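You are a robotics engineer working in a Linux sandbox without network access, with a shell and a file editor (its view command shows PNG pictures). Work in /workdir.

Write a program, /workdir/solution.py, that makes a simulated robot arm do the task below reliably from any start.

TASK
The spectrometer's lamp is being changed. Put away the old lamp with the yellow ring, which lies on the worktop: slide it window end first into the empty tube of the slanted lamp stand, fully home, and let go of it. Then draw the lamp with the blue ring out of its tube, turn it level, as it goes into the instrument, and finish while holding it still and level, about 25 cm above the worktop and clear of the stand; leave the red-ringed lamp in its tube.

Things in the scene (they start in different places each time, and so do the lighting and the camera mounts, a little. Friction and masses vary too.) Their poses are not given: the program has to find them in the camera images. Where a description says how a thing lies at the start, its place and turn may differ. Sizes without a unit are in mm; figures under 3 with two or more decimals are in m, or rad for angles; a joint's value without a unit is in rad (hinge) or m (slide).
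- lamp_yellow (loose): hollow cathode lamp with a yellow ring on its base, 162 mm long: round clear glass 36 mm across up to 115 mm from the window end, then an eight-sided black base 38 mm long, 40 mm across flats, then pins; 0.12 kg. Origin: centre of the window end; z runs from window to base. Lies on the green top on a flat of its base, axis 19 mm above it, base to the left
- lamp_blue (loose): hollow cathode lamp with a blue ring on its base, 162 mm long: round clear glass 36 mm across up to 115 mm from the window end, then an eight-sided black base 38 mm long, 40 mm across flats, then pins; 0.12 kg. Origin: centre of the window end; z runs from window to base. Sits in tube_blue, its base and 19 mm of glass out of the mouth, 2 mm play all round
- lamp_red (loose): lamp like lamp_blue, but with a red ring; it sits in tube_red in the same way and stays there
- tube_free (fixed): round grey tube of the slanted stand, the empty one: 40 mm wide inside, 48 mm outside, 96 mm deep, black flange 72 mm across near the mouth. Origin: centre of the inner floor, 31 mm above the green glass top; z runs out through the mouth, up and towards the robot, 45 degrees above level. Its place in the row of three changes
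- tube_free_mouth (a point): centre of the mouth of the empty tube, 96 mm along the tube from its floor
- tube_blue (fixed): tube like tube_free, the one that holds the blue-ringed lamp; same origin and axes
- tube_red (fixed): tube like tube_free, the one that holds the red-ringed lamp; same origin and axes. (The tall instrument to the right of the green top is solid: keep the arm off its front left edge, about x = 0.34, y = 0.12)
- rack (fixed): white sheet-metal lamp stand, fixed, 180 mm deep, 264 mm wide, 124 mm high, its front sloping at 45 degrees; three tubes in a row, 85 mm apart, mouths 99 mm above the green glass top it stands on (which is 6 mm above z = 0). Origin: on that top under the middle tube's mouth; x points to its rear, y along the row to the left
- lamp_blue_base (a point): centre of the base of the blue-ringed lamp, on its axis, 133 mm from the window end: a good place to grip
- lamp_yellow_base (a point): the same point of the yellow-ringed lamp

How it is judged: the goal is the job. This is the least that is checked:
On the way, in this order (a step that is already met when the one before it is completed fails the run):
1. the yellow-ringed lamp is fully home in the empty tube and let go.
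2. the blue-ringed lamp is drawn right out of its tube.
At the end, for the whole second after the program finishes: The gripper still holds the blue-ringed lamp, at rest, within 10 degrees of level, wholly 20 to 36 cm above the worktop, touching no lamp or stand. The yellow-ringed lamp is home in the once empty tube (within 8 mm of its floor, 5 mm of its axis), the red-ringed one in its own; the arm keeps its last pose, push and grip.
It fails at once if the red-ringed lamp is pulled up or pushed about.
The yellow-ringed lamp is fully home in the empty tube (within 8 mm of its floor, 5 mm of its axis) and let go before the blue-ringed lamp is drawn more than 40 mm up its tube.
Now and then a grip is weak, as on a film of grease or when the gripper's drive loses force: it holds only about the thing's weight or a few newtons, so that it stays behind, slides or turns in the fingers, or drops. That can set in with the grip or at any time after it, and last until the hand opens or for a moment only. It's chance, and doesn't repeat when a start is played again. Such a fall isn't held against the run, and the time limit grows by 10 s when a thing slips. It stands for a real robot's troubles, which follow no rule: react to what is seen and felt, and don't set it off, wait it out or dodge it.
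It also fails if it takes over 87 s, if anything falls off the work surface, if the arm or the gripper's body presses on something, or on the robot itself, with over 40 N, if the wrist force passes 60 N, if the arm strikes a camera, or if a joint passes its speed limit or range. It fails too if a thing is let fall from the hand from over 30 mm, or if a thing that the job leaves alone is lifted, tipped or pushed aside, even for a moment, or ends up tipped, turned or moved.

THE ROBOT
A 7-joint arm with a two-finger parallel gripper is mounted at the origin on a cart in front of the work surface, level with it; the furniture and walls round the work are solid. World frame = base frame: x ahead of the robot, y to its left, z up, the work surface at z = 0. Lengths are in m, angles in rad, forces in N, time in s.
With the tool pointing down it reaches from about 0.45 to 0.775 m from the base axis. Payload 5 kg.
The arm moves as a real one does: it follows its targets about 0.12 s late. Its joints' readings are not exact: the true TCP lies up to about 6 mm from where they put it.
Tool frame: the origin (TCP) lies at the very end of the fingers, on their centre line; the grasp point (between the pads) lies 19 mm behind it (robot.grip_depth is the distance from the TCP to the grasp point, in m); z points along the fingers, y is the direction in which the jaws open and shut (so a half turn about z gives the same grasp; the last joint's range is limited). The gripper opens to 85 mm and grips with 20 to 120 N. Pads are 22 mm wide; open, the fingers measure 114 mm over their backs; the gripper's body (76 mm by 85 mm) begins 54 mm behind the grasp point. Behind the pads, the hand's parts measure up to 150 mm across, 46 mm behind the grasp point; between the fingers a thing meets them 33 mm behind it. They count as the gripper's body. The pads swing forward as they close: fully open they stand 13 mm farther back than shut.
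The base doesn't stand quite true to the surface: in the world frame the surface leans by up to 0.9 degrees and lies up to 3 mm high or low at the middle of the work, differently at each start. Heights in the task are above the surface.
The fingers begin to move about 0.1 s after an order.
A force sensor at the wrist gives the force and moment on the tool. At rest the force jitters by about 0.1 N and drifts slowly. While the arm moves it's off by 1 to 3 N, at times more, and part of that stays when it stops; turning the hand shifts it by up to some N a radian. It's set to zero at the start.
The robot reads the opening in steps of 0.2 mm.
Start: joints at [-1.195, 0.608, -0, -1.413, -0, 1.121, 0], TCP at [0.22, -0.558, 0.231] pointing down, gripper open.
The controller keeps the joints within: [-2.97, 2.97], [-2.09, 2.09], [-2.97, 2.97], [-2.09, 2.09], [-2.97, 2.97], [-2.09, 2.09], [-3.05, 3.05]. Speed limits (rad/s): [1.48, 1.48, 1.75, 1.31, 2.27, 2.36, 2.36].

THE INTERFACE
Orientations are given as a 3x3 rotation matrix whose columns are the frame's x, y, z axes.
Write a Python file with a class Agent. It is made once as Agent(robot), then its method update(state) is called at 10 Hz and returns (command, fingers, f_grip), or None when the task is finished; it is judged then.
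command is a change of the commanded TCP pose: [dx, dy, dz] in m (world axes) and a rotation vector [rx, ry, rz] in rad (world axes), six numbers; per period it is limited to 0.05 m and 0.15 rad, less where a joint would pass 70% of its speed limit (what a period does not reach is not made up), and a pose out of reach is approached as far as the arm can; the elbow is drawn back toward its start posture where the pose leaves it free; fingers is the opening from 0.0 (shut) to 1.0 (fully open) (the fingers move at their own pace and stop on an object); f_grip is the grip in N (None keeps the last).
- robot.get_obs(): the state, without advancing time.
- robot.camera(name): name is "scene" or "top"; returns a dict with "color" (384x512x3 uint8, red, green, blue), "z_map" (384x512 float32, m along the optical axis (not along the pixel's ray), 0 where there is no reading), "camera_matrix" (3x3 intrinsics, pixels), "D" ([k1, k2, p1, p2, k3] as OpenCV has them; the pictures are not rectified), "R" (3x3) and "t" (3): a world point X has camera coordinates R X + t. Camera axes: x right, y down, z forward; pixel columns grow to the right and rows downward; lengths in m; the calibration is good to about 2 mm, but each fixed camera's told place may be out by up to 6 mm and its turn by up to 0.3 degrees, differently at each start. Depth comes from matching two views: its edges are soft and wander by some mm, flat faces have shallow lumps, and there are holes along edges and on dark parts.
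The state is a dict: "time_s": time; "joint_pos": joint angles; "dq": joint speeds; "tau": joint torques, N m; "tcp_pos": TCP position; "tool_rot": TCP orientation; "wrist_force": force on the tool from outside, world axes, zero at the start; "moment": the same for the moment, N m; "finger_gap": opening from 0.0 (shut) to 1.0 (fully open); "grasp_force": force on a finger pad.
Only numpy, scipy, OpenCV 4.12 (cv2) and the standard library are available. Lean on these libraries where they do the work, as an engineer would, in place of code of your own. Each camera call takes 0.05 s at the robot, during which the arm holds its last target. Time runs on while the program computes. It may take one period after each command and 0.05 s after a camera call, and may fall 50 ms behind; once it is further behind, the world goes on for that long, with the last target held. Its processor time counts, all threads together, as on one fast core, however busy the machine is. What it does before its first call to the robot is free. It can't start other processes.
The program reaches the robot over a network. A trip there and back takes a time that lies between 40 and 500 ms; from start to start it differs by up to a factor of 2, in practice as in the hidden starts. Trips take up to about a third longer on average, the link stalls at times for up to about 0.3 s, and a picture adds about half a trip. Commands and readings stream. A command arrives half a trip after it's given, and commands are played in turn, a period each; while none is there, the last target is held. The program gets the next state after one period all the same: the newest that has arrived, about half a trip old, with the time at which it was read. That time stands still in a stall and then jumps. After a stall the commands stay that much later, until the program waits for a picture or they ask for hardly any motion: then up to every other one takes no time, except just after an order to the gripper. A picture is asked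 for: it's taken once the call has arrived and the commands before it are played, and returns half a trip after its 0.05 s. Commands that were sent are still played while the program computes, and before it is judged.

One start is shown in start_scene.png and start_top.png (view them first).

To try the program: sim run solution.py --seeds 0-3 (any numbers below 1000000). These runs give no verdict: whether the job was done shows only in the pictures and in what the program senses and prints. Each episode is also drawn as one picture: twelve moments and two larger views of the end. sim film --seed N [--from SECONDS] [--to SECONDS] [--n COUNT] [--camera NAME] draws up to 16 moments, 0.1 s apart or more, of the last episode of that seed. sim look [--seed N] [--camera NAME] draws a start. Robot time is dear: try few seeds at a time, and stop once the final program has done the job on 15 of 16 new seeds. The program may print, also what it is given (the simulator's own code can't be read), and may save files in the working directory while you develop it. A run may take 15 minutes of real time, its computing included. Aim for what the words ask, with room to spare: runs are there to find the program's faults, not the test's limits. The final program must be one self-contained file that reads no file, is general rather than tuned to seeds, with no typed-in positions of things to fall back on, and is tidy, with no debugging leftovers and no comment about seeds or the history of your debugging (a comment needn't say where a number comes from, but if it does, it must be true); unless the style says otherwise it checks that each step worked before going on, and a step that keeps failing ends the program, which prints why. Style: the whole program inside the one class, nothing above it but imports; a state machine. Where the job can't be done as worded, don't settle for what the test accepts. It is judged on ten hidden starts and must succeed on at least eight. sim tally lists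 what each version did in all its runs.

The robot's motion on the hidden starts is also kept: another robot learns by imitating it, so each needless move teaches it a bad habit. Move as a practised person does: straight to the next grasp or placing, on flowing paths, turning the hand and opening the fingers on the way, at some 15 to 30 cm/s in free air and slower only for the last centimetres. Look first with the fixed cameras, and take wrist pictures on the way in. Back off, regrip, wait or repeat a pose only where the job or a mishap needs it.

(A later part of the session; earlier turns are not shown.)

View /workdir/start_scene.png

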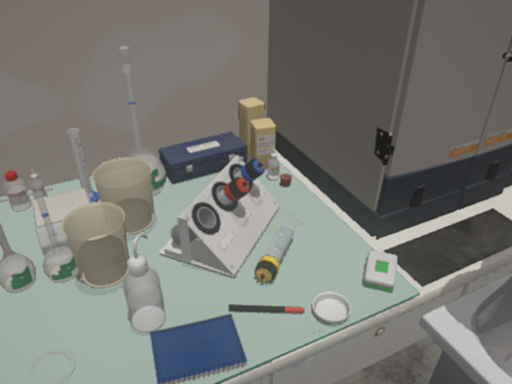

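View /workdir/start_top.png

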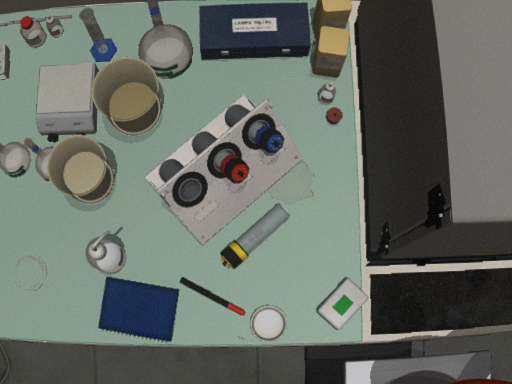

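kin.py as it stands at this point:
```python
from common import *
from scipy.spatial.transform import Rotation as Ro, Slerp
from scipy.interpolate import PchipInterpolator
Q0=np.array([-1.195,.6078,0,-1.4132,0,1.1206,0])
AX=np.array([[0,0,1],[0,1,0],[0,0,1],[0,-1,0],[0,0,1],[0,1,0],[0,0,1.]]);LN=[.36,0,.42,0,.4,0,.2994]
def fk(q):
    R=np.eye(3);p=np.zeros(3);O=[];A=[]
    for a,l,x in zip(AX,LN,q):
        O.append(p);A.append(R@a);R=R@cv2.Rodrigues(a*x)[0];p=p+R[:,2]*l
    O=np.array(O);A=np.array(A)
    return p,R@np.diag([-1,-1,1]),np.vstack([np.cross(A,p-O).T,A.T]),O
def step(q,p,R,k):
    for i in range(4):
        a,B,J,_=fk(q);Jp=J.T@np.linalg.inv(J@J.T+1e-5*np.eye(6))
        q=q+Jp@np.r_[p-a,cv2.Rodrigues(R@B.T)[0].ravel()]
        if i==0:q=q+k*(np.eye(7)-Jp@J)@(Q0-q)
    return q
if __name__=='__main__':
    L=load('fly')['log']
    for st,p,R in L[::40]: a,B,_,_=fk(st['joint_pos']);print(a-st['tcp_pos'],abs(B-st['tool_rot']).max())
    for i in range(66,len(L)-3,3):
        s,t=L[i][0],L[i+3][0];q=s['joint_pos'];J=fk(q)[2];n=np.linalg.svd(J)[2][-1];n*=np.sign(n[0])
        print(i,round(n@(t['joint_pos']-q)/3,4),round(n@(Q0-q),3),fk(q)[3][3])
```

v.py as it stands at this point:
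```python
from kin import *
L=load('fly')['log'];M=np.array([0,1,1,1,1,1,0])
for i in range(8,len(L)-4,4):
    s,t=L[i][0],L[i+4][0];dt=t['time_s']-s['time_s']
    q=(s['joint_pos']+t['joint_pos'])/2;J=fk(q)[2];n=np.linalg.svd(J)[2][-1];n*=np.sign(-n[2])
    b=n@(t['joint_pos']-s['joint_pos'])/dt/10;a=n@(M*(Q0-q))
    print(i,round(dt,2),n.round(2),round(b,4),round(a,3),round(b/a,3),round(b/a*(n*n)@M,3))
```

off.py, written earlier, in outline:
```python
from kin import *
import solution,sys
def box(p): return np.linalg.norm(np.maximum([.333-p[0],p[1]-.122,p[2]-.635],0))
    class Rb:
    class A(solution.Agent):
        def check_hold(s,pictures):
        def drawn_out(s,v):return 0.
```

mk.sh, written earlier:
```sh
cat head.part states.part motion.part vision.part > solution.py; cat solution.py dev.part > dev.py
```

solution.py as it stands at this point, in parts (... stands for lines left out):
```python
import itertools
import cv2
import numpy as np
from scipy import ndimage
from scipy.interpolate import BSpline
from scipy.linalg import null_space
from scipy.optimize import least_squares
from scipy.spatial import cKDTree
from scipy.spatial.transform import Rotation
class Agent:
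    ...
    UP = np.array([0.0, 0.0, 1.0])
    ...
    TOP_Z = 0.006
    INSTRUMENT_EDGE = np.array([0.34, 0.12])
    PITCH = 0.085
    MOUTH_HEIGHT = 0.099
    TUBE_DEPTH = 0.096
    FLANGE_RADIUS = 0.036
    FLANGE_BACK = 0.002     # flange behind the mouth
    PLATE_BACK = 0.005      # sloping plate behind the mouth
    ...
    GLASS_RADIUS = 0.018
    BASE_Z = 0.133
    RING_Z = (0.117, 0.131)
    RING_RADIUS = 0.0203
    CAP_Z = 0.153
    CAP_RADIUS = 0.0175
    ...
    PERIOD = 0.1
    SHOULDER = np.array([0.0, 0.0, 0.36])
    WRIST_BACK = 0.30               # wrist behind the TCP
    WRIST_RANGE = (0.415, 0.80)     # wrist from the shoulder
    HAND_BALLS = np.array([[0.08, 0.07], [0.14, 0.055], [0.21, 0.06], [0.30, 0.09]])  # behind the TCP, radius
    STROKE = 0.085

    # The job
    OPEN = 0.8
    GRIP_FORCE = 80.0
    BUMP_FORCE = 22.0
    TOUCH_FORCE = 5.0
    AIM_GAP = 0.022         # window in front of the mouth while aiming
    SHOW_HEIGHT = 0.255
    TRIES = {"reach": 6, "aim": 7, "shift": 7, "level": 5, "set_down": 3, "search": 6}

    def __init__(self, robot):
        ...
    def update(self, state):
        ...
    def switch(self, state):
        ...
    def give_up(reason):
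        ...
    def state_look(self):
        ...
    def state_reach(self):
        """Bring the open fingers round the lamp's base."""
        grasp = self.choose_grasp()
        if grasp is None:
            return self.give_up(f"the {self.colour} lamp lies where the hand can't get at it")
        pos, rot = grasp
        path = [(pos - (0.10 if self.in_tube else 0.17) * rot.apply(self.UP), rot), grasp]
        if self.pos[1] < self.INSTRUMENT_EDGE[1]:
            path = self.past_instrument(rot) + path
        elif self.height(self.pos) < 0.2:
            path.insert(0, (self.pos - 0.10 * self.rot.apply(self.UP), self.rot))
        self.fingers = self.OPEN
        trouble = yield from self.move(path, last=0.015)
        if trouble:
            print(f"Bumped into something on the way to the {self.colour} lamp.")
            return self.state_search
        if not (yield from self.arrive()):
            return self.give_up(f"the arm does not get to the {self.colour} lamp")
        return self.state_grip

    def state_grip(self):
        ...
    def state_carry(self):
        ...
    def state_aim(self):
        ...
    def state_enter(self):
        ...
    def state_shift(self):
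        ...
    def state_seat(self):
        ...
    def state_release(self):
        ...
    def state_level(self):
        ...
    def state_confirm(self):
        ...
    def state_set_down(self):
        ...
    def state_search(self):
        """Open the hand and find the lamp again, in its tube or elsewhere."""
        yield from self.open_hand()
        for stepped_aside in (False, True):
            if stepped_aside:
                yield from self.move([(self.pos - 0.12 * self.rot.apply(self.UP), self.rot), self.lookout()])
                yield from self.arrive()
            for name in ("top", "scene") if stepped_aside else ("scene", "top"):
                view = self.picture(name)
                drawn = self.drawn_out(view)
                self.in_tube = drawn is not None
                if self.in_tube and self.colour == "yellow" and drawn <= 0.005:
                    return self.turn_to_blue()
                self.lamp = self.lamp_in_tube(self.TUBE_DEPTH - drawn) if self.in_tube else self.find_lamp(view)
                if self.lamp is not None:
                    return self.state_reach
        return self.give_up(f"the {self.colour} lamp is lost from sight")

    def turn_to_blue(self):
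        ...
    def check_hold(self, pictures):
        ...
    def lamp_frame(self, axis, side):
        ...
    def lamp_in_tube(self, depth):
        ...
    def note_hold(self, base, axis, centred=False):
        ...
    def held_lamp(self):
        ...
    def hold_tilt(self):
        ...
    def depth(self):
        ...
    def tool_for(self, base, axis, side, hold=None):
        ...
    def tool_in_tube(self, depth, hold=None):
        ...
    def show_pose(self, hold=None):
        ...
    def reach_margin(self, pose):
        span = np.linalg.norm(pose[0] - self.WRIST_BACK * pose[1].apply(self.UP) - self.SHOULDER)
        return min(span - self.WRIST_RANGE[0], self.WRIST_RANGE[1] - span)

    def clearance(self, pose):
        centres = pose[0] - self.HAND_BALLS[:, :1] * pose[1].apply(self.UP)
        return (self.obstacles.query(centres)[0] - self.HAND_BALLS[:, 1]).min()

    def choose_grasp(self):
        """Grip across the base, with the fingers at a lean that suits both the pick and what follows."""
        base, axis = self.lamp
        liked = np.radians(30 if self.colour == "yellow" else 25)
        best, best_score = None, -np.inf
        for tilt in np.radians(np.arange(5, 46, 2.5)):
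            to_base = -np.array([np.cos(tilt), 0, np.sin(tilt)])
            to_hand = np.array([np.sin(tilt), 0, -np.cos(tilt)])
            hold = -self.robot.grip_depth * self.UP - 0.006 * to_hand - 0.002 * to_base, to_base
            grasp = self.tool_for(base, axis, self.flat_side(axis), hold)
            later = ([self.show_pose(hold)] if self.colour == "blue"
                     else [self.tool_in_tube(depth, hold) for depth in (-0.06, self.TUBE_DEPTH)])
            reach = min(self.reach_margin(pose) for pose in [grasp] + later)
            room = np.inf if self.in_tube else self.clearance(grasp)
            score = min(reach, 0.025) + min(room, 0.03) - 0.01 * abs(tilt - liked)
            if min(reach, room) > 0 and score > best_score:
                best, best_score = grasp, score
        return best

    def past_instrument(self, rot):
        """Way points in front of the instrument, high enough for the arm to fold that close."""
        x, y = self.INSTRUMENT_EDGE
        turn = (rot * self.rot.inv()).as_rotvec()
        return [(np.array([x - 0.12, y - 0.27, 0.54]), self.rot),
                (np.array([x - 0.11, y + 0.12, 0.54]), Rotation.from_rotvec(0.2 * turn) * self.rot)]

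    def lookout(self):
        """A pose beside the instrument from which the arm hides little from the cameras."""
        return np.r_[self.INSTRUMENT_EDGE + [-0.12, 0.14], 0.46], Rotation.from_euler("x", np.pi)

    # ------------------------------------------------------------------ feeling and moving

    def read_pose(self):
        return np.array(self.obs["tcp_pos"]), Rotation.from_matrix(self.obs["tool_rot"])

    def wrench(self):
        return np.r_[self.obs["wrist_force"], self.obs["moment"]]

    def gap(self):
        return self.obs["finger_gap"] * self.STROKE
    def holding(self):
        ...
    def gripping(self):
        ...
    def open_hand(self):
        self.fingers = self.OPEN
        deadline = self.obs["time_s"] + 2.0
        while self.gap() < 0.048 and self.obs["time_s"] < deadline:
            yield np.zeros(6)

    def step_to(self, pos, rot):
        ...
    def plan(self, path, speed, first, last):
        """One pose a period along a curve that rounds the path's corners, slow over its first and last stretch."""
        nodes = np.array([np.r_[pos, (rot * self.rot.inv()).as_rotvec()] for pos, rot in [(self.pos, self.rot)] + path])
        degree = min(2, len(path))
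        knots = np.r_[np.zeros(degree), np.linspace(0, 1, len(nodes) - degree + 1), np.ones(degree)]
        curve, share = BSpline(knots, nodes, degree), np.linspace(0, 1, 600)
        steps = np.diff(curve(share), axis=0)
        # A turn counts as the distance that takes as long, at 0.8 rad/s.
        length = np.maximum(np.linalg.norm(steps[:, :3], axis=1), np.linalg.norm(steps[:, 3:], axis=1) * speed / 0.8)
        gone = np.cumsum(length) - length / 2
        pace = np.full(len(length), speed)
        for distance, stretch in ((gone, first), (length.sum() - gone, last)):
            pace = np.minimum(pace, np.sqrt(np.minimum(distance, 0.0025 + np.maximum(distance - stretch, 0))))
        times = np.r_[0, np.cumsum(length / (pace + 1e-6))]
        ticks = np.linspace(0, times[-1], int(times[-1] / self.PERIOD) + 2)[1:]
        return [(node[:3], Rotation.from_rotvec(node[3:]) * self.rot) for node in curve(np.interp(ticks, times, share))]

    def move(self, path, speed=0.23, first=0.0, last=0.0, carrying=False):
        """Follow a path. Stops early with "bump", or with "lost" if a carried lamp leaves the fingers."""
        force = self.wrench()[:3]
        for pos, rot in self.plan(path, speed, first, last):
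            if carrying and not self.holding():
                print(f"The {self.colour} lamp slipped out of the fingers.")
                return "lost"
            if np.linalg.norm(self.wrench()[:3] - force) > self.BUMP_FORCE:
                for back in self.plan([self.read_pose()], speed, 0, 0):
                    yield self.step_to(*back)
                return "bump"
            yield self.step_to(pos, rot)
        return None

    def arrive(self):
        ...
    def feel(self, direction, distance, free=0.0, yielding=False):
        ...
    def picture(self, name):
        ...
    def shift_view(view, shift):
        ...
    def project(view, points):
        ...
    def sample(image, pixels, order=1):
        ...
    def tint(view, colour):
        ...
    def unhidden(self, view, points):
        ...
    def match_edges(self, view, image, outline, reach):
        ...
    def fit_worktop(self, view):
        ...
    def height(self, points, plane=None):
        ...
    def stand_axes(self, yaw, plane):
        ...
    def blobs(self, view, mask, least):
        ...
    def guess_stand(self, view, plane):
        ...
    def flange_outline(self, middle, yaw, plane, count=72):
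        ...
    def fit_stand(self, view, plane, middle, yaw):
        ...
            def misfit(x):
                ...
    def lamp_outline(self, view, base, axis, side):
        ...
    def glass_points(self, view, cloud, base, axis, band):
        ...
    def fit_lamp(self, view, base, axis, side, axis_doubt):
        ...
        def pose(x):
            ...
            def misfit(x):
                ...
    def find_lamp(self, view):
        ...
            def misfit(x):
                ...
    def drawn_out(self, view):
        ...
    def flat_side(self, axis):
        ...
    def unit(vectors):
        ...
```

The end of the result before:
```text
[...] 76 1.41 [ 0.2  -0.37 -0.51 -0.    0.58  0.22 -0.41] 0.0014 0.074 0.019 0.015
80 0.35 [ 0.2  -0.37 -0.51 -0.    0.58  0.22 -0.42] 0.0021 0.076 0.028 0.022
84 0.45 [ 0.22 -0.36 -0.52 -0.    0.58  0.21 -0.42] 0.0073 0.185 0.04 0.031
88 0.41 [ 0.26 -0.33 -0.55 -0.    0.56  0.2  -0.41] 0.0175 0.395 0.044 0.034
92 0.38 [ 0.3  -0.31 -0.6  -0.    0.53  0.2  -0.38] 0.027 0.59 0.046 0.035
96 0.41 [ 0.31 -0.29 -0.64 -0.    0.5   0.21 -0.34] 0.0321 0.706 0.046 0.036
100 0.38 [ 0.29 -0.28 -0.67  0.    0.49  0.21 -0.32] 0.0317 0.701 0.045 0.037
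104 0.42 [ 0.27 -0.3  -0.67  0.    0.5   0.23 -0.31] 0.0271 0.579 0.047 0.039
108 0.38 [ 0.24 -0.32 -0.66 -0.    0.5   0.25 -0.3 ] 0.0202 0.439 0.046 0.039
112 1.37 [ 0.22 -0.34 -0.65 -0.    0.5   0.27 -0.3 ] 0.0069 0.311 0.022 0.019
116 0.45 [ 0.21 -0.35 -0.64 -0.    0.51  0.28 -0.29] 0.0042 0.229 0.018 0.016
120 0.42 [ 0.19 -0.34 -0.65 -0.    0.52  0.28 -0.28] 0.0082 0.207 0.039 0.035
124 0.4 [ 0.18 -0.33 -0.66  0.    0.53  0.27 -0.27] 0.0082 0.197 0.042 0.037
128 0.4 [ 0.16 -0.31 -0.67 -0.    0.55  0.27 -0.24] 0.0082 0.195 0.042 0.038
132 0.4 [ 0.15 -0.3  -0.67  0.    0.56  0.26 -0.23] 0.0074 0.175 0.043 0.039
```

```bash
cd /workdir; cat > v.py <<'E'
from kin import *
from scipy.optimize import least_squares
L=load('fly')['log'];M=np.array([0,1,1,1,1,1,0]);D=[]
for i in range(8,len(L)-4,2):
    s,t=L[i][0],L[i+4][0];dt=t['time_s']-s['time_s']
    if 73<i<84 or 109<i<120:continue
    q=(s['joint_pos']+t['joint_pos'])/2;J=fk(q)[2];n=np.linalg.svd(J)[2][-1]
    D.append((n,(t['joint_pos']-s['joint_pos'])/dt/10,Q0-q))
n,dq,e=np.array(D).transpose(1,0,2)
def A(x):w=np.r_[x[1:7],1];return (n*w*(dq-x[0]*M*e)).sum(1)/(n*n*w).sum(1)
def B(x):w=np.r_[x[1],1,1,1,1,1,x[2]];return (n*w*(dq-x[0]*M*e)).sum(1)/(n*n*w).sum(1)
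def C(x):return (n*dq).sum(1)-x[0]*(n*M*e).sum(1)/((n*n)@M+x[1])
def E(x):return (n*(dq-x*e)).sum(1)
def F(x):return (n*(dq-x[0]*np.r_[x[1],1,1,1,1,1,x[2]]*e)).sum(1)
for f in(A,B,C,E,F):
    r=least_squares(f,np.r_[.05,np.ones(6)]);print(r.x,r.fun.std())
E
python3 v.py
```

```text
[  0.0678   0.7418   1.2135   0.8954 -18.2271   0.4235   1.7393] 0.0031590351108785157
[0.0524 0.6788 0.8193 1.     1.     1.     1.    ] 0.005517945220845713
[0.0617 0.4777 1.     1.     1.     1.     1.    ] 0.0033660720936245035
[-0.026   0.0869  0.0566  7.1424  0.019   0.0436  0.0096] 0.0017151724939105527
[ 0.057 -0.506 -0.084  1.     1.     1.     1.   ] 0.002174368541603001
```

```bash
cd /workdir; cat > off.py <<'E'
# kinematic dry run of the whole program on recorded starts
from kin import *
import solution,sys,io,contextlib
VL=np.array([1.48,1.48,1.75,1.31,2.27,2.36,2.36]);QL=np.array([2.97,2.09,2.97,2.09,2.97,2.09,3.05])
WS=[np.array([-0.027,0.0883,0.0563,0,0.0148,0.0494,0.0099]),np.array([0,1,1,1,1,1,0])*.055]
def box(p): return np.linalg.norm(np.maximum([.333-p[0],p[1]-.122,p[2]-.635],0))
def run(n,W,via=None,verbose=False):
    d=load(n)
    if 'pics' in d:d={p[0]:p[2] for p in d['pics'][:2]}
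    class Rb:
        grip_depth=.0187;camera=staticmethod(lambda n:d[n])
    class A(solution.Agent):
        def check_hold(s,pictures):
            yield np.zeros(6)
        def drawn_out(s,v):return 0.
        def switch(s,st):s.nm=st and st.__name__[6:]+s.colour[0];super().switch(st)
        def past_instrument(s,rot):
            if via is None:return super().past_instrument(rot)
            turn=(rot*s.rot.inv()).as_rotvec()
            return [(np.array(v[:3]),Ro.from_rotvec(v[3]*turn)*s.rot) for v in via]
    a=A(Rb);a.nm='look';q=Q0.copy();g=1;t=0;S={}
    while 1:
        p,R,J,O=fk(q)
        with contextlib.redirect_stdout(io.StringIO()):
            c=a.update(dict(time_s=t,joint_pos=q,dq=q*0,tcp_pos=p,tool_rot=R,wrist_force=np.zeros(3),moment=np.zeros(3),finger_gap=g,grasp_force=80*(g<.5)))
        if c is None:break
        g=max(c[1],.47);t+=.1;q2=q+(np.eye(7)-np.linalg.pinv(J)@J)@(W*(Q0-q));q2=step(q2,a.pos,a.rot.as_matrix(),0)
        cl=min([box(O[3]+(O[5]-O[3])*u)-.08 for u in np.linspace(0,1,9)]+[box(p-R[:,2]*u)-.075 for u in(.06,.14,.22)])
        if verbose and round(t*10)%3==0:print(a.nm,p.round(2),q.round(2),O[3].round(2),(abs(q2-q)*10/VL).max().round(2),round(cl,3))
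        S.setdefault(a.nm,[]).append([-(abs(q2-q)*10/VL).max(),(QL-abs(q))[[0,2,4,5,6]].min(),cl,-q[1] if t>4 else 9]);q=q2
    return t,{k:np.min(S[k],0).round(2) for k in('reachy','carryy','reachb','levelb') if k in S}
if __name__=='__main__':
    for n in sys.argv[1:]:
        for W in WS:
            t,S=run(n,W,verbose=len(sys.argv)==2);print(n,round(t,1),*S.values())
E
cat > v.py <<'E'
from off import *
from multiprocessing import Pool
def f(via):
    R=[list(run(f's{i}',W,via)[1].values()) for i in (1,2,3,5,6,7) for W in WS];return via,np.min(R,0)
V=[[(.21,-.15,z,0),(x,y,z,r)] for z in(.47,) for x in(.21,.16) for y in(.25,.33) for r in(0,.5)]
for v,r in Pool(4).map(f,V):print(v,*r)
E
export OMP_NUM_THREADS=1; time python3 v.py
```

```text
[(0.21, -0.15, 0.47, 0), (0.21, 0.25, 0.47, 0)] [-2.08  0.35 -0.03 -0.88] [-0.65  0.22 -0.04 -0.99] [-4.11 -0.39 -0.03 -2.01] [-0.73 -0.67 -0.05 -2.16]
[(0.21, -0.15, 0.47, 0), (0.21, 0.25, 0.47, 0.5)] [-1.75  0.38 -0.03 -0.8 ] [-0.67  0.23 -0.03 -0.99] [-4.12 -0.39 -0.03 -2.01] [-0.73 -0.67 -0.05 -2.16]
[(0.21, -0.15, 0.47, 0), (0.21, 0.33, 0.47, 0)] [-2.54  0.38  0.   -0.88] [-0.64  0.1  -0.03 -0.96] [-4.11 -0.39 -0.08 -2.01] [-0.73 -0.86 -0.08 -2.16]
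[(0.21, -0.15, 0.47, 0), (0.21, 0.33, 0.47, 0.5)] [-4.11  0.38 -0.03 -0.8 ] [-0.61  0.22 -0.04 -0.99] [-4.12 -0.39 -0.03 -2.01] [-0.73 -0.67 -0.05 -2.16]
[(0.21, -0.15, 0.47, 0), (0.16, 0.25, 0.47, 0)] [-1.78  0.32 -0.04 -0.81] [-0.67  0.22 -0.04 -1.  ] [-4.1  -0.39 -0.03 -2.01] [-0.73 -0.67 -0.05 -2.16]
[(0.21, -0.15, 0.47, 0), (0.16, 0.25, 0.47, 0.5)] [-2.26  0.33 -0.04 -0.74] [-0.61  0.22 -0.04 -1.  ] [-4.11 -0.39 -0.03 -2.01] [-0.73 -0.67 -0.05 -2.16]
[(0.21, -0.15, 0.47, 0), (0.16, 0.33, 0.47, 0)] [-3.57  0.32 -0.02 -0.81] [-0.67  0.1  -0.02 -0.96] [-4.09 -0.39 -0.08 -2.01] [-0.73 -0.86 -0.08 -2.16]
[(0.21, -0.15, 0.47, 0), (0.16, 0.33, 0.47, 0.5)] [-1.43  0.33 -0.   -0.7 ] [-0.61  0.1   0.   -0.96] [-4.11 -0.39 -0.08 -2.01] [-0.73 -0.86 -0.08 -2.16]

real	0m9.606s
user	0m34.603s
sys	0m1.364s
```

```bash
cd /workdir; cat > v.py <<'E'
from off import *
import off
def f(via):
    R=np.array([run(f's{i}',W,via)[1]['reachy'] for i in (1,2,3,5,6,7) for W in WS]);return via,R
V=[[(.22,-.12,z,a),(x,y,z2,r)] for z,z2 in((.47,.42),(.47,.33)) for x in(.2,.13) for y in(.25,.36) for a,r in((0,0),(0,1),(.5,1))]
for v,r in Pool(4).map(f,V):print(v,r[:,2].min(),'\n  ',r[:,0],'\n  ',r[:,3])
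run('s1',WS[1],[(.22,-.12,.47,0),(.13,.36,.33,1)],True)
E
export OMP_NUM_THREADS=1; time python3 v.py
```

```text
Traceback (most recent call last):
  File "/workdir/v.py", line 6, in <module>
    for v,r in Pool(4).map(f,V):print(v,r[:,2].min(),'\n  ',r[:,0],'\n  ',r[:,3])
               ^^^^
NameError: name 'Pool' is not defined. Did you mean: 'bool'?

real	0m0.383s
user	0m0.298s
sys	0m0.061s
```

```bash
cd /workdir; sed -i 's/^import off/from multiprocessing import Pool/' v.py; OMP_NUM_THREADS=1 python3 v.py
```

```text
[(0.22, -0.12, 0.47, 0), (0.2, 0.25, 0.42, 0)] -0.04 
   [-0.56 -0.87 -1.01 -1.08 -0.76 -2.32 -0.72 -1.76 -1.41 -1.1  -1.36 -1.12] 
   [-0.7  -0.74 -0.82  0.3  -0.8   0.09 -0.79  0.16 -0.88  0.33 -0.88  0.32]
[(0.22, -0.12, 0.47, 0), (0.2, 0.25, 0.42, 1)] -0.03 
   [-0.5  -0.68 -0.71 -0.52 -1.27 -0.97 -1.1  -0.64 -0.74 -0.53 -0.75 -0.54] 
   [-0.7  -0.73  0.49  0.71 -0.81  0.35  0.31  0.56  0.5   0.7   0.49  0.69]
[(0.22, -0.12, 0.47, 0.5), (0.2, 0.25, 0.42, 1)] -0.03 
   [-0.55 -1.12 -0.56 -0.45 -1.14 -1.04 -0.7  -0.53 -0.63 -0.47 -0.63 -0.47] 
   [-0.7  -0.74  0.64  0.83 -0.81  0.33  0.51  0.69  0.57  0.76  0.56  0.76]
[(0.22, -0.12, 0.47, 0), (0.2, 0.36, 0.42, 0)] -0.0 
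   [-0.67 -2.22 -0.94 -1.24 -0.8  -1.65 -0.81 -1.46 -1.03 -1.22 -1.01 -1.22] 
   [-0.7   0.08 -0.82  0.25 -0.79  0.2  -0.78  0.2  -0.87  0.28 -0.88  0.27]
[(0.22, -0.12, 0.47, 0), (0.2, 0.36, 0.42, 1)] -0.03 
   [-0.55 -1.09 -0.8  -0.53 -1.77 -0.85 -1.01 -0.58 -0.86 -0.55 -0.87 -0.56] 
   [-0.7  -0.73  0.42  0.65 -0.8   0.38  0.31  0.57  0.42  0.64  0.4   0.63]
[(0.22, -0.12, 0.47, 0.5), (0.2, 0.36, 0.42, 1)] -0.01 
   [-0.63 -1.71 -0.56 -0.44 -1.61 -0.84 -0.62 -0.47 -0.64 -0.46 -0.65 -0.46] 
   [-0.7   0.11  0.62  0.81 -0.8   0.37  0.53  0.72  0.52  0.72  0.52  0.72]
[(0.22, -0.12, 0.47, 0), (0.13, 0.25, 0.42, 0)] -0.04 
   [-0.66 -2.14 -1.23 -0.67 -3.19 -0.91 -2.18 -0.73 -1.16 -0.69 -1.19 -0.69] 
   [-0.71  0.08  0.29  0.55 -0.83  0.41  0.12  0.43  0.34  0.6   0.33  0.59]
[(0.22, -0.12, 0.47, 0), (0.13, 0.25, 0.42, 1)] -0.04 
   [-0.57 -1.27 -0.57 -0.47 -1.11 -0.69 -0.8  -0.6  -0.59 -0.47 -0.6  -0.48] 
   [-0.7  -0.74  0.65  0.85  0.3   0.54  0.47  0.67  0.68  0.88  0.67  0.86]
[(0.22, -0.12, 0.47, 0.5), (0.13, 0.25, 0.42, 1)] -0.01 
   [-0.63 -1.68 -0.5  -0.44 -1.29 -0.71 -0.66 -0.53 -0.54 -0.45 -0.55 -0.44] 
   [-0.71  0.2   0.76  0.95  0.26  0.51  0.6   0.78  0.71  0.91  0.71  0.9 ]
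[(0.22, -0.12, 0.47, 0), (0.13, 0.36, 0.42, 0)] -0.02 
   [-0.91 -0.78 -1.51 -0.7  -2.03 -0.76 -1.9  -0.68 -1.5  -0.71 -1.53 -0.71] 
   [-0.72  0.3   0.21  0.51  0.16  0.45  0.12  0.46  0.24  0.53  0.23  0.53]
[(0.22, -0.12, 0.47, 0), (0.13, 0.36, 0.42, 1)] 0.0 
   [-0.66 -1.06 -0.62 -0.47 -0.95 -0.59 -0.65 -0.49 -0.63 -0.47 -0.64 -0.48] 
   [-0.7   0.21  0.6   0.81  0.35  0.58  0.5   0.69  0.61  0.8   0.6   0.79]
[(0.22, -0.12, 0.47, 0.5), (0.13, 0.36, 0.42, 1)] -0.01 
   [-0.77 -0.73 -0.51 -0.44 -0.99 -0.59 -0.53 -0.45 -0.54 -0.44 -0.55 -0.44] 
   [-0.71  0.34  0.74  0.93  0.32  0.56  0.63  0.78  0.66  0.86  0.66  0.86]
[(0.22, -0.12, 0.47, 0), (0.2, 0.25, 0.33, 0)] -0.04 
   [-0.69 -1.26 -1.17 -1.65 -0.85 -3.55 -0.88 -2.62 -1.18 -1.45 -1.19 -1.54] 
   [-0.71 -0.75 -0.82  0.23 -0.8  -0.84 -0.79  0.09 -0.88  0.25 -0.88  0.24]
[(0.22, -0.12, 0.47, 0), (0.2, 0.25, 0.33, 1)] -0.03 
   [-0.61 -0.92 -0.8  -0.59 -1.38 -1.23 -1.11 -0.72 -0.83 -0.59 -0.85 -0.6 ] 
   [-0.7  -0.73  0.5   0.7  -0.81  0.31  0.35  0.58  0.48  0.68  0.46  0.67]
[(0.22, -0.12, 0.47, 0.5), (0.2, 0.25, 0.33, 1)] -0.04 
   [-0.68 -1.52 -0.61 -0.5  -1.18 -1.3  -0.76 -0.61 -0.68 -0.51 -0.68 -0.51] 
   [-0.7  -0.74  0.67  0.84 -0.81  0.3   0.55  0.71  0.56  0.75  0.55  0.75]
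[(0.22, -0.12, 0.47, 0), (0.2, 0.36, 0.33, 0)] -0.01 
   [-0.75 -2.29 -0.95 -1.67 -0.84 -2.14 -0.88 -2.15 -0.99 -1.6  -0.97 -1.6 ] 
   [-0.71  0.06 -0.82  0.2  -0.8   0.13 -0.78  0.17 -0.88  0.22 -0.88  0.22]
[(0.22, -0.12, 0.47, 0), (0.2, 0.36, 0.33, 1)] -0.03 
   [-0.61 -1.23 -0.85 -0.58 -1.46 -0.98 -1.11 -0.64 -0.93 -0.6  -0.94 -0.6 ] 
   [-0.7  -0.73  0.43  0.65 -0.8   0.34  0.32  0.58  0.4   0.63  0.39  0.61]
[(0.22, -0.12, 0.47, 0.5), (0.2, 0.36, 0.33, 1)] -0.01 
   [-0.7  -3.7  -0.59 -0.46 -1.4  -0.97 -0.66 -0.51 -0.68 -0.49 -0.69 -0.49] 
   [-0.7   0.09  0.63  0.82 -0.8   0.34  0.56  0.75  0.52  0.72  0.52  0.72]
[(0.22, -0.12, 0.47, 0), (0.13, 0.25, 0.33, 0)] -0.03 
   [-0.94 -1.91 -1.66 -0.81 -1.98 -1.1  -2.73 -0.87 -1.44 -0.81 -1.5  -0.81] 
   [-0.72  0.19  0.26  0.52 -0.81  0.4   0.09  0.42  0.29  0.55  0.28  0.54]
[(0.22, -0.12, 0.47, 0), (0.13, 0.25, 0.33, 1)] -0.01 
   [-0.74 -2.47 -0.64 -0.52 -1.35 -0.8  -0.81 -0.65 -0.65 -0.52 -0.65 -0.52] 
   [-0.71  0.14  0.67  0.86  0.31  0.53  0.53  0.7   0.67  0.87  0.66  0.85]
[(0.22, -0.12, 0.47, 0.5), (0.13, 0.25, 0.33, 1)] -0.02 
   [-0.89 -1.46 -0.54 -0.46 -1.54 -0.83 -0.69 -0.57 -0.59 -0.47 -0.58 -0.47] 
   [-0.72  0.25  0.79  0.96  0.27  0.51  0.65  0.81  0.71  0.9   0.71  0.9 ]
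[(0.22, -0.12, 0.47, 0), (0.13, 0.36, 0.33, 0)] -0.03 
   [-1.43 -1.02 -2.07 -0.8  -2.11 -0.93 -2.89 -0.86 -1.92 -0.8  -1.9  -0.78] 
   [-0.73  0.34  0.16  0.48  0.18  0.43  0.1   0.44  0.21  0.5   0.18  0.49]
[(0.22, -0.12, 0.47, 0), (0.13, 0.36, 0.33, 1)] -0.0 
   [-0.86 -1.49 -0.66 -0.5  -1.14 -0.68 -0.73 -0.54 -0.68 -0.51 -0.68 -0.51] 
   [-0.7   0.23  0.6   0.81  0.32  0.56  0.52  0.72  0.6   0.8   0.58  0.78]
[(0.22, -0.12, 0.47, 0.5), (0.13, 0.36, 0.33, 1)] -0.02 
   [-1.16 -0.97 -0.53 -0.44 -1.19 -0.69 -0.57 -0.48 -0.57 -0.45 -0.57 -0.44] 
   [-0.71  0.36  0.76  0.95  0.3   0.55  0.68  0.81  0.67  0.86  0.66  0.85]
reachy [ 0.22 -0.55  0.23] [-1.19  0.6   0.   -1.43 -0.    1.12  0.  ] [ 0.09 -0.22  0.71] 0.18 0.033
reachy [ 0.22 -0.52  0.25] [-1.17  0.5   0.   -1.53 -0.    1.12  0.03] [ 0.08 -0.19  0.73] 0.37 0.033
reachy [ 0.22 -0.45  0.28] [-1.13  0.35  0.01 -1.66 -0.    1.13  0.07] [ 0.06 -0.13  0.75] 0.34 0.034
reachy [ 0.22 -0.39  0.31] [-1.09  0.2   0.03 -1.78 -0.01  1.16  0.12] [ 0.04 -0.07  0.77] 0.34 0.035
reachy [ 0.22 -0.33  0.34] [-1.05  0.05  0.06 -1.88 -0.    1.21  0.18] [ 0.01 -0.02  0.78] 0.34 0.037
reachy [ 0.21 -0.27  0.36] [-1.   -0.1   0.1  -1.96  0.01  1.28  0.24] [-0.02  0.04  0.78] 0.33 0.043
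reachy [ 0.21 -0.2   0.38] [-0.94 -0.25  0.14 -2.03  0.04  1.36  0.31] [-0.06  0.08  0.77] 0.32 0.047
reachy [ 0.21 -0.13  0.4 ] [-0.87 -0.38  0.2  -2.07  0.08  1.44  0.39] [-0.1   0.12  0.75] 0.29 0.052
reachy [ 0.2  -0.07  0.41] [-0.79 -0.5   0.28 -2.1   0.13  1.52  0.49] [-0.14  0.14  0.73] 0.24 0.058
reachy [0.19 0.   0.42] [-0.69 -0.6   0.37 -2.12  0.2   1.58  0.6 ] [-0.18  0.15  0.71] 0.24 0.066
reachy [0.18 0.07 0.41] [-0.58 -0.66  0.49 -2.12  0.28  1.6   0.73] [-0.21  0.14  0.69] 0.26 0.075
reachy [0.17 0.13 0.4 ] [-0.46 -0.67  0.62 -2.13  0.35  1.56  0.86] [-0.23  0.12  0.69] 0.31 0.087
reachy [0.16 0.2  0.37] [-0.37 -0.62  0.8  -2.11  0.4   1.48  1.01] [-0.23  0.09  0.7 ] 0.4 0.113
reachy [0.16 0.26 0.35] [-0.34 -0.48  1.04 -2.07  0.38  1.33  1.16] [-0.18  0.06  0.73] 0.61 0.147
reachy [0.18 0.31 0.3 ] [-0.57 -0.25  1.48 -2.03  0.22  1.13  1.32] [-0.09  0.06  0.77] 1.49 0.168
reachy [0.23 0.31 0.26] [-1.04 -0.32  1.83 -2.04  0.31  1.02  1.11] [-0.07  0.12  0.76] 0.61 0.14
reachy [0.28 0.28 0.22] [-1.3  -0.44  1.93 -2.07  0.45  0.94  0.86] [-0.05  0.17  0.74] 0.55 0.098
reachy [0.31 0.26 0.16] [-1.53 -0.57  2.06 -2.08  0.63  0.84  0.64] [-0.01  0.23  0.71] 0.43 0.071
reachy [0.34 0.25 0.1 ] [-1.7  -0.71  2.19 -2.08  0.81  0.74  0.45] [0.04 0.27 0.68] 0.32 0.057
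reachy [0.35 0.25 0.04] [-1.81 -0.83  2.31 -2.07  0.98  0.66  0.3 ] [0.07 0.3  0.64] 0.17 0.052
reachy [0.35 0.25 0.02] [-1.83 -0.89  2.33 -2.07  1.06  0.64  0.24] [0.08 0.32 0.62] 0.1 0.051
gripy [0.35 0.25 0.01] [-1.83 -0.92  2.32 -2.06  1.11  0.65  0.2 ] [0.09 0.32 0.61] 0.05 0.05
carryy [0.35 0.25 0.02] [-1.79 -0.92  2.27 -2.07  1.11  0.69  0.21] [0.07 0.33 0.61] 0.21 0.05
carryy [0.35 0.25 0.07] [-1.72 -0.85  2.14 -2.05  0.98  0.82  0.26] [0.05 0.31 0.64] 0.29 0.053
carryy [0.34 0.26 0.14] [-1.69 -0.77  2.04 -1.94  0.79  1.05  0.25] [0.03 0.29 0.66] 0.37 0.064
carryy [0.34 0.27 0.18] [-1.73 -0.76  2.06 -1.8   0.69  1.27  0.15] [0.05 0.29 0.66] 0.37 0.081
carryy [0.34 0.29 0.2 ] [-1.79 -0.8   2.09 -1.66  0.64  1.46  0.02] [0.07 0.29 0.65] 0.36 0.098
carryy [0.33 0.3  0.22] [-1.83 -0.86  2.13 -1.51  0.6   1.64 -0.13] [0.08 0.31 0.63] 0.4 0.118
carryy [0.34 0.32 0.23] [-1.87 -0.95  2.16 -1.34  0.58  1.81 -0.27] [0.1  0.33 0.6 ] 0.5 0.143
carryy [0.35 0.35 0.22] [-1.93 -1.09  2.19 -1.12  0.59  1.96 -0.4 ] [0.13 0.35 0.56] 0.38 0.179
aimy [0.36 0.36 0.21] [-1.95 -1.17  2.15 -1.04  0.65  2.   -0.42] [0.14 0.36 0.53] 0.11 0.193
entery [0.37 0.37 0.2 ] [-1.95 -1.2   2.1  -1.02  0.69  2.02 -0.43] [0.14 0.36 0.51] 0.12 0.196
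entery [0.37 0.37 0.19] [-1.96 -1.24  2.06 -0.98  0.74  2.03 -0.44] [0.15 0.37 0.5 ] 0.06 0.201
entery [0.38 0.37 0.19] [-1.96 -1.26  2.03 -0.96  0.77  2.05 -0.44] [0.15 0.37 0.49] 0.05 0.203
entery [0.38 0.38 0.19] [-1.96 -1.28  2.01 -0.95  0.79  2.06 -0.45] [0.15 0.37 0.48] 0.04 0.206
seaty [0.38 0.38 0.18] [-1.97 -1.3   1.99 -0.92  0.82  2.07 -0.44] [0.16 0.37 0.47] 0.17 0.209
seaty [0.39 0.39 0.17] [-2.   -1.34  1.99 -0.85  0.86  2.08 -0.41] [0.17 0.37 0.45] 0.22 0.213
seaty [0.4  0.4  0.15] [-2.04 -1.39  1.99 -0.76  0.9   2.1  -0.38] [0.19 0.37 0.44] 0.25 0.206
seaty [0.41 0.41 0.14] [-2.08 -1.43  1.99 -0.66  0.95  2.12 -0.33] [0.2  0.36 0.42] 0.29 0.193
seaty [0.42 0.42 0.13] [-2.12 -1.47  1.98 -0.57  1.    2.13 -0.29] [0.22 0.36 0.4 ] 0.07 0.181
seaty [0.42 0.42 0.12] [-2.13 -1.48  1.96 -0.54  1.02  2.14 -0.28] [0.22 0.35 0.4 ] 0.07 0.178
seaty [0.43 0.42 0.12] [-2.14 -1.49  1.94 -0.51  1.05  2.15 -0.26] [0.23 0.35 0.39] 0.08 0.174
reachb [0.43 0.42 0.12] [-2.15 -1.5   1.92 -0.49  1.08  2.16 -0.26] [0.23 0.35 0.39] 0.15 0.172
reachb [0.44 0.43 0.14] [-2.23 -1.51  1.92 -0.33  1.12  2.22 -0.17] [0.26 0.33 0.39] 1.44 0.144
reachb [0.47 0.42 0.19] [-2.3  -1.46  1.85 -0.22  1.2   2.26 -0.15] [0.28 0.31 0.41] 1.7 0.115
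reachb [0.52 0.39 0.2 ] [-2.66 -1.5   1.89  0.38  1.38  2.26  0.14] [0.37 0.19 0.39] 1.2 -0.008
reachb [0.55 0.34 0.19] [-2.94 -1.53  1.85  0.79  1.5   2.15  0.27] [0.41 0.09 0.38] 0.71 -0.08
reachb [0.55 0.31 0.14] [-3.07 -1.55  1.74  0.98  1.59  2.02  0.32] [0.42 0.03 0.37] 0.24 -0.08
reachb [0.55 0.3  0.12] [-3.11 -1.52  1.62  1.02  1.69  1.93  0.33] [0.42 0.02 0.38] 0.21 -0.08
gripb [0.54 0.3  0.12] [-3.11 -1.47  1.51  1.04  1.78  1.87  0.33] [0.42 0.01 0.4 ] 0.17 -0.08
levelb [0.54 0.3  0.12] [-3.12 -1.42  1.43  1.06  1.87  1.82  0.33] [0.41 0.01 0.42] 0.14 -0.08
levelb [0.53 0.28 0.14] [-3.17 -1.34  1.38  1.15  1.97  1.79  0.35] [ 0.41 -0.01  0.46] 0.31 -0.08
levelb [0.5  0.26 0.18] [-3.23 -1.23  1.35  1.27  2.08  1.76  0.37] [ 0.39 -0.04  0.5 ] 0.27 -0.08
levelb [0.48 0.24 0.21] [-3.32 -1.11  1.34  1.41  2.17  1.68  0.38] [ 0.37 -0.07  0.55] 0.55 -0.08
levelb [0.48 0.24 0.22] [-3.48 -0.98  1.39  1.61  2.17  1.42  0.41] [ 0.33 -0.12  0.59] 0.49 -0.08
levelb [0.48 0.24 0.24] [-3.65 -0.9   1.45  1.8   2.13  1.14  0.44] [ 0.29 -0.16  0.62] 0.45 -0.08
levelb [0.49 0.24 0.25] [-3.8  -0.84  1.5   1.96  2.04  0.88  0.52] [ 0.25 -0.19  0.64] 0.22 -0.08
```

```bash
cd /workdir; cat > opt.py <<'E'
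from off import *
from scipy.optimize import differential_evolution
def bfk(q):
    n=len(q);R=np.tile(np.eye(3),(n,1,1));p=np.zeros((n,3));O=[];A=[]
    M=Ro.from_rotvec((q[:,:,None]*AX).reshape(-1,3)).as_matrix().reshape(n,7,3,3)
    for j in range(7):
        O.append(p);A.append(R@AX[j]);R=R@M[:,j];p=p+R[:,:,2]*LN[j]
    O=np.stack(O,1);A=np.stack(A,1)
    return p,R*[-1,-1,1],np.concatenate([np.cross(A,p[:,None]-O),A],2).transpose(0,2,1),O
def tool(yaw,t,roll=0): return Ro.from_euler('ZXY',[yaw,-roll,-t],degrees=True)*Ro.from_euler('x',np.pi)
G=[((.36,.24),-27,20,8),((.445,.23),-32,30,0),((.40,.275),-77,30,0),((.33,.32),-62,30,0),((.365,.385),-52,30,0),((.38,.29),-38,30,0),((.42,.24),-70,30,0),((.37,.40),-80,15,0)]
def ev(x,verbose=False):
    T=[]
    for (xy,yaw,t,roll) in G:
        a=solution.Agent(None);p,R,_,_=fk(Q0);a.pos=p;a.rot=Ro.from_matrix(R);rot=tool(yaw,t,roll);pos=np.r_[xy,.015]
        path=[(np.r_[.225,x[0],x[1]],tool(-80,x[2])),(x[3:6],tool(x[7],x[6])),(pos-.15*rot.apply([0,0,1]),rot),(pos,rot)]
        P=a.plan(path,.25,0,.015);T.append((np.array([p for p,r in P]),np.array([r.as_matrix() for p,r in P])))
    T=T*2;W=np.repeat(WS,len(G),0);q=np.tile(Q0,(len(T),1));S=[]
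    for i in range(max(len(t[0]) for t in T)):
        tp=np.array([t[0][min(i,len(t[0])-1)] for t in T]);tR=np.array([t[1][min(i,len(t[0])-1)] for t in T]);q1=q
        for it in range(2):
            p,R,J,O=bfk(q);e=np.c_[tp-p,Ro.from_matrix(tR@R.transpose(0,2,1)).as_rotvec()];z=W*(Q0-q)*(it==0)
            q=q+z+(J.transpose(0,2,1)@np.linalg.solve(J@J.transpose(0,2,1)+1e-5*np.eye(6),e[...,None]-J@z[...,None]))[...,0]
        B=np.stack([p-R[:,:,2]*u for u in(.06,.14,.22,.3)],1);cl=np.linalg.norm(np.maximum((B-[.333,.122,.635])*[-1,1,1],0),axis=2)-[.07,.055,.07,.1]
        S.append([-(abs(q-q1)*10/VL).max(1),(QL-abs(q))[:,[3,5]].min(1)+(i>40),cl.min(1),O[:,3,0]])
    S=np.min(S,0);n=np.mean([len(t[0]) for t in T])
    if verbose:print(x.round(3),n,S.round(2),q[:,:3].T.round(2),sep='\n')
    return n/10+20*np.maximum(-S[0]-.55,0).clip(0,1).mean()*3+50*np.maximum(.06-S[1],0).max()+200*np.maximum(.03-S[2],0).max()+20*np.maximum(q[:,1]+.6,0).mean()+30*np.maximum(-.27-S[3],0).max()
if __name__=='__main__':
    r=differential_evolution(ev,[(-.25,0),(.45,.62),(0,35),(.1,.26),(.2,.45),(.3,.6),(15,45),(-80,-30)],popsize=6,maxiter=28,workers=4,updating='deferred',polish=False,seed=1)
    print(r.fun);ev(r.x,True)
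E
time OMP_NUM_THREADS=1 python3 opt.py
```

```text
9.338882743399243
[ -0.219   0.575  28.791   0.157   0.207   0.397  40.064 -77.827]
59.75
[[-0.53 -0.52 -0.55 -0.52 -0.52 -0.52 -0.55 -0.52 -0.46 -0.47 -0.46 -0.46 -0.46 -0.46 -0.46 -0.46]
 [ 0.06  0.06  0.06  0.06  0.06  0.06  0.06  0.06  0.06  0.06  0.06  0.06  0.06  0.06  0.06  0.06]
 [ 0.01  0.01  0.01  0.01  0.01  0.01  0.01  0.01  0.01  0.01  0.01  0.01  0.01  0.01  0.01  0.01]
 [-0.25 -0.25 -0.25 -0.25 -0.25 -0.25 -0.25 -0.25 -0.25 -0.25 -0.25 -0.25 -0.25 -0.25 -0.25 -0.25]]
[[-1.65 -1.75 -1.65 -1.42 -1.45 -1.5  -1.68 -1.62 -1.63 -1.74 -1.62 -1.4  -1.43 -1.48 -1.66 -1.6 ]
 [-0.97 -1.02 -1.26 -1.21 -1.26 -1.1  -1.21 -1.23 -0.99 -1.03 -1.29 -1.25 -1.3  -1.12 -1.25 -1.25]
 [ 2.33  2.36  2.15  2.17  2.16  2.27  2.18  2.15  2.31  2.35  2.11  2.13  2.12  2.24  2.14  2.12]]

real	0m10.075s
user	0m34.932s
sys	0m0.147s
```

```bash
cd /workdir; python3 - <<'E'
import re
s=open('motion.part').read()
a=s.index('    def choose_grasp');b=s.index('    # ------------------------------------------------------------------ feeling')
s=s[:a]+'''    def choose_grasp(self):
        """Grip across the base, with the fingers at a tilt that suits both the pick and what follows.

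        A loose lamp too close to the robot is gripped with the hand also rolled a little about it."""
        base, axis = self.lamp
        best, best_score = None, -np.inf
        rolls = (0,) if self.in_tube else (0, -4, 4, -8, 8, -12, 12)
        for tilt, roll in np.radians(list(itertools.product(range(10, 46, 5), rolls))):
            to_base = -np.array([np.cos(tilt), 0, np.sin(tilt)])
            to_hand = np.array([np.sin(tilt), 0, -np.cos(tilt)])
            raised = 0.006 + 0.025 * abs(roll)      # keeps the fingertips off the worktop
            hold = -self.robot.grip_depth * self.UP - raised * to_hand - 0.002 * to_base, to_base
            grasp = self.tool_for(base, axis, Rotation.from_rotvec(roll * axis).apply(self.flat_side(axis)), hold)
            later = self.show_pose(hold) if self.colour == "blue" else self.tool_in_tube(self.TUBE_DEPTH, hold)
            reach = min(self.reach_margin(grasp), self.reach_margin(later))
            room = np.inf if self.in_tube else self.clearance(grasp)
            score = min(reach, 0.015) + min(room, 0.02) - 0.015 * abs(tilt - self.TILT) - 0.05 * abs(roll)
            if min(reach, room) > -0.005 and score > best_score:
                best, best_score = grasp, score
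        return best

    def way_point(self, from_edge, z, heading, tilt):
        return np.r_[self.INSTRUMENT_EDGE + from_edge, z], Rotation.from_euler("ZYX", [heading, -tilt, 180], True)

    def past_instrument(self):
        """Way points in front of the instrument, high enough for the arm to fold that close.

        The wrist leads the fingers, which brings the elbow out leaning left, away from the instrument."""
        return [self.way_point([-0.125, -0.34], 0.58, -85, 28), self.way_point([-0.165, 0.11], 0.43, -78, 42)]

    def lookout(self):
        """A pose from which the arm hides little from the cameras and the elbow keeps its lean."""
        return self.way_point([-0.13, 0.28], 0.38, -30, 15)

'''+s[b:]
s=s.replace('''        pace = np.full(len(length), speed)
''','''        bend = np.linalg.norm(np.gradient(steps[:, :3] / length[:, None], axis=0), axis=1) / length
        pace = np.minimum(speed, np.sqrt(1 / (ndimage.maximum_filter1d(bend, 31) + 1e-6)))
''').replace('''speed / 0.8)
''','''speed / 0.8)
        length += 1e-9
''').replace('speed=0.23','speed=0.25')
open('motion.part','w').write(s)
s=open('head.part').read()
s=s.replace('    OPEN = 0.8\n','    OPEN = 0.8\n    TILT = np.radians(30)   # preferred tilt of the fingers, from square to the lamp towards its window\n')
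open('head.part','w').write(s)
s=open('states.part').read()
a=s.index('        pos, rot = grasp\n');b=s.index('        self.fingers = self.OPEN\n')
s=s[:a]+'''        if self.pos[1] < self.INSTRUMENT_EDGE[1]:
            path = self.past_instrument()
        else:
            path = self.way_out(self.pos, self.rot)
        path += self.way_out(*grasp)[::-1] + [grasp]
'''+s[b:]
s=s.replace("self.move([(self.pos - 0.12 * self.rot.apply(self.UP), self.rot), self.lookout()])","self.move(self.way_out(self.pos, self.rot) + [self.lookout()])")
open('states.part','w').write(s)
s=open('motion.part').read()
s=s.replace('''    def way_point(''','''    def way_out(self, pos, rot):
        """Way points that take open fingers clear: along the tubes at the stand, else backwards."""
        out, along, up = (pos - self.middle) @ np.c_[self.out, self.row, self.slope]
        if abs(along) < 1.5 * self.PITCH and abs(up) < 0.03 and out < 0.14:
            return [(pos + distance * self.out, rot) for distance in (0.04, 0.075)]
        return [(pos - 0.15 * rot.apply(self.UP), rot)] if self.height(pos) < 0.19 else []

    def way_point(''')
open('motion.part','w').write(s)
E
sh mk.sh; export OMP_NUM_THREADS=1; python3 -c "
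from opt import *
ev(np.array([-.22,.58,28,.175,.23,.43,42,-78]),True)"; sed -i 's/,-q\[1\] if t>4 else 9\]/,-q[1] if t>4 else 9,np.degrees(a.hold_tilt())\/100 if a.hold else 0]/' off.py;  python3 off.py s{0..7}
```

```text
[ -0.22    0.58   28.      0.175   0.23    0.43   42.    -78.   ]
60.875
[[-0.51 -0.5  -0.53 -0.5  -0.51 -0.5  -0.53 -0.51 -0.46 -0.45 -0.46 -0.45 -0.46 -0.46 -0.45 -0.46]
 [ 0.12  0.12  0.12  0.12  0.12  0.12  0.12  0.12  0.12  0.12  0.12  0.12  0.12  0.12  0.12  0.12]
 [ 0.01  0.01  0.01  0.01  0.01  0.01  0.01  0.01  0.01  0.01  0.01  0.01  0.01  0.01  0.01  0.01]
 [-0.23 -0.23 -0.23 -0.23 -0.23 -0.23 -0.23 -0.23 -0.24 -0.23 -0.23 -0.23 -0.23 -0.24 -0.23 -0.23]]
[[-1.65 -1.75 -1.64 -1.42 -1.45 -1.5  -1.68 -1.61 -1.63 -1.74 -1.62 -1.4  -1.43 -1.48 -1.66 -1.6 ]
 [-0.97 -1.02 -1.26 -1.22 -1.27 -1.1  -1.22 -1.23 -0.99 -1.03 -1.29 -1.25 -1.3  -1.12 -1.25 -1.25]
 [ 2.33  2.37  2.15  2.17  2.15  2.26  2.18  2.14  2.31  2.35  2.1   2.13  2.11  2.24  2.13  2.12]]
Traceback (most recent call last):
  File "/workdir/off.py", line 35, in <module>
    t,S=run(n,W,verbose=len(sys.argv)==2);print(n,round(t,1),*S.values())
        ~~~^^^^^^^^^^^^^^^^^^^^^^^^^^^^^^
  File "/workdir/off.py", line 25, in run
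    c=a.update(dict(time_s=t,joint_pos=q,dq=q*0,tcp_pos=p,tool_rot=R,wrist_force=np.zeros(3),moment=np.zeros(3),finger_gap=g,grasp_force=80*(g<.5)))
  File "/workdir/solution.py", line 89, in update
    return next(self.running), self.fingers, self.GRIP_FORCE
           ~~~~^^^^^^^^^^^^^^
  File "/workdir/solution.py", line 148, in state_reach
    path = self.past_instrument()
TypeError: run.<locals>.A.past_instrument() missing 1 required positional argument: 'rot'
```

```bash
cd /workdir; export OMP_NUM_THREADS=1; sed -i '/def past_instrument/,+3d' off.py;  python3 off.py s{0..7}; sim run dev.py --seeds 0
```

```text
s0 17.3 [-0.52  0.39  0.03  0.67  0.  ] [-0.43  0.6   0.12  0.7   0.3 ] [-0.39  0.46  0.16  1.13  0.3 ] [-0.6   0.44  0.12  0.71  0.3 ]
s0 17.3 [-0.46  0.39  0.03  0.87  0.  ] [-0.44  0.59  0.12  0.71  0.3 ] [-0.39  0.46  0.16  1.14  0.3 ] [-0.6   0.45  0.12  0.72  0.3 ]
s1 17.1 [-0.58  0.4   0.03  0.51  0.  ] [-0.5   0.21  0.05  0.71  0.1 ] [-0.56  0.03  0.09  1.23  0.1 ] [-0.53  0.5  -0.05  0.57  0.3 ]
s1 17.1 [-0.59  0.4   0.03  0.61  0.  ] [-0.5   0.2   0.05  0.72  0.1 ] [-0.56  0.05  0.09  1.21  0.1 ] [-0.53  0.51 -0.05  0.61  0.3 ]
s2 16.9 [-0.52  0.4   0.03  0.66  0.  ] [-0.48  0.67  0.11  0.58  0.3 ] [-0.36  0.56  0.1   1.07  0.3 ] [-0.46  0.57 -0.01  0.56  0.3 ]
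s2 16.9 [-0.46  0.4   0.03  0.86  0.  ] [-0.48  0.65  0.11  0.59  0.3 ] [-0.36  0.54  0.1   1.09  0.3 ] [-0.46  0.55 -0.01  0.6   0.3 ]
s3 17.7 [-0.52  0.4   0.03  0.63  0.  ] [-0.31  0.28  0.06  0.8   0.1 ] [-0.74  0.1   0.11  1.18  0.1 ] [-0.43  0.53  0.06  0.62  0.3 ]
s3 17.7 [-0.46  0.39  0.03  0.8   0.  ] [-0.31  0.26  0.06  0.8   0.1 ] [-0.74  0.1   0.11  1.19  0.1 ] [-0.43  0.53  0.06  0.65  0.3 ]
s4 17.7 [-0.53  0.39  0.03  0.67  0.  ] [-0.41  0.53  0.17  0.75  0.3 ] [-0.42  0.38  0.09  1.19  0.3 ] [-0.65  0.43 -0.03  0.63  0.3 ]
s4 17.7 [-0.46  0.39  0.03  0.87  0.  ] [-0.41  0.52  0.17  0.77  0.3 ] [-0.42  0.41  0.09  1.18  0.3 ] [-0.65  0.44 -0.03  0.65  0.3 ]
s5 16.9 [-0.52  0.4   0.03  0.62  0.  ] [-0.47  0.57  0.05  0.63  0.3 ] [-0.43  0.39  0.2   1.19  0.3 ] [-0.69  0.37  0.18  0.81  0.3 ]
s5 16.9 [-0.48  0.41  0.03  0.76  0.  ] [-0.47  0.57  0.05  0.63  0.3 ] [-0.43  0.41  0.2   1.18  0.3 ] [-0.69  0.4   0.18  0.79  0.3 ]
s6 17.4 [-0.52  0.39  0.03  0.67  0.  ] [-0.42  0.65  0.09  0.62  0.3 ] [-0.35  0.55  0.07  1.06  0.3 ] [-0.46  0.56 -0.04  0.54  0.3 ]
s6 17.4 [-0.46  0.39  0.03  0.88  0.  ] [-0.42  0.64  0.09  0.64  0.3 ] [-0.35  0.54  0.07  1.09  0.3 ] [-0.46  0.54 -0.04  0.59  0.3 ]
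s7 17.3 [-0.52  0.39  0.03  0.67  0.  ] [-0.43  0.67  0.03  0.63  0.3 ] [-0.37  0.55  0.07  1.08  0.3 ] [-0.47  0.55  0.03  0.6   0.3 ]
s7 17.3 [-0.46  0.39  0.03  0.87  0.  ] [-0.43  0.65  0.03  0.65  0.3 ] [-0.37  0.54  0.07  1.1   0.3 ] [-0.47  0.53  0.03  0.64  0.3 ]
seed 0: stopped at 17.59 s: the force at the wrist passed 60 N (17.59 s, 0.17 s of it while the program computed)
  peaks (forces smoothed over 0.04 s; joint_speed as a share of its limit): {'wrist_N': 60.76, 'joint_speed': 0.45}
  printed:
     >1.1 reach [-1.19  0.61  0.   -1.41  0.    1.12 -0.  ] gap 0.0850 f 0 
     >7.8 grip [-1.43 -1.27  2.14 -1.6   0.64  0.93  1.56] gap 0.0680 f 0 
     >8.7 carry [-1.43 -1.27  2.13 -1.6   0.65  0.93  1.55] gap 0.0386 f 79 tilt 30.0
     >11.6 aim [-1.92 -0.79  2.19 -1.48  0.58  1.42 -0.25] gap 0.0386 f 80 tilt 30.0
    HOLD (array([-0.0001, -0.0053,  0.0051]), array([-0.0003,  0.0001, -0.0002]))
    HOLD (array([ 0.0004, -0.0057,  0.0048]), array([-0.0004,  0.0002, -0.0002]))
     >13.2 enter [-1.96 -0.95  2.11 -1.35  0.72  1.53 -0.42] gap 0.0386 f 80 tilt 30.0
     >15.1 seat [-1.96 -1.07  2.03 -1.28  0.83  1.57 -0.44] gap 0.0386 f 80 tilt 30.0
seed 0 drawn, picture: /workdir/pics/film_10_0.png
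1 run
```

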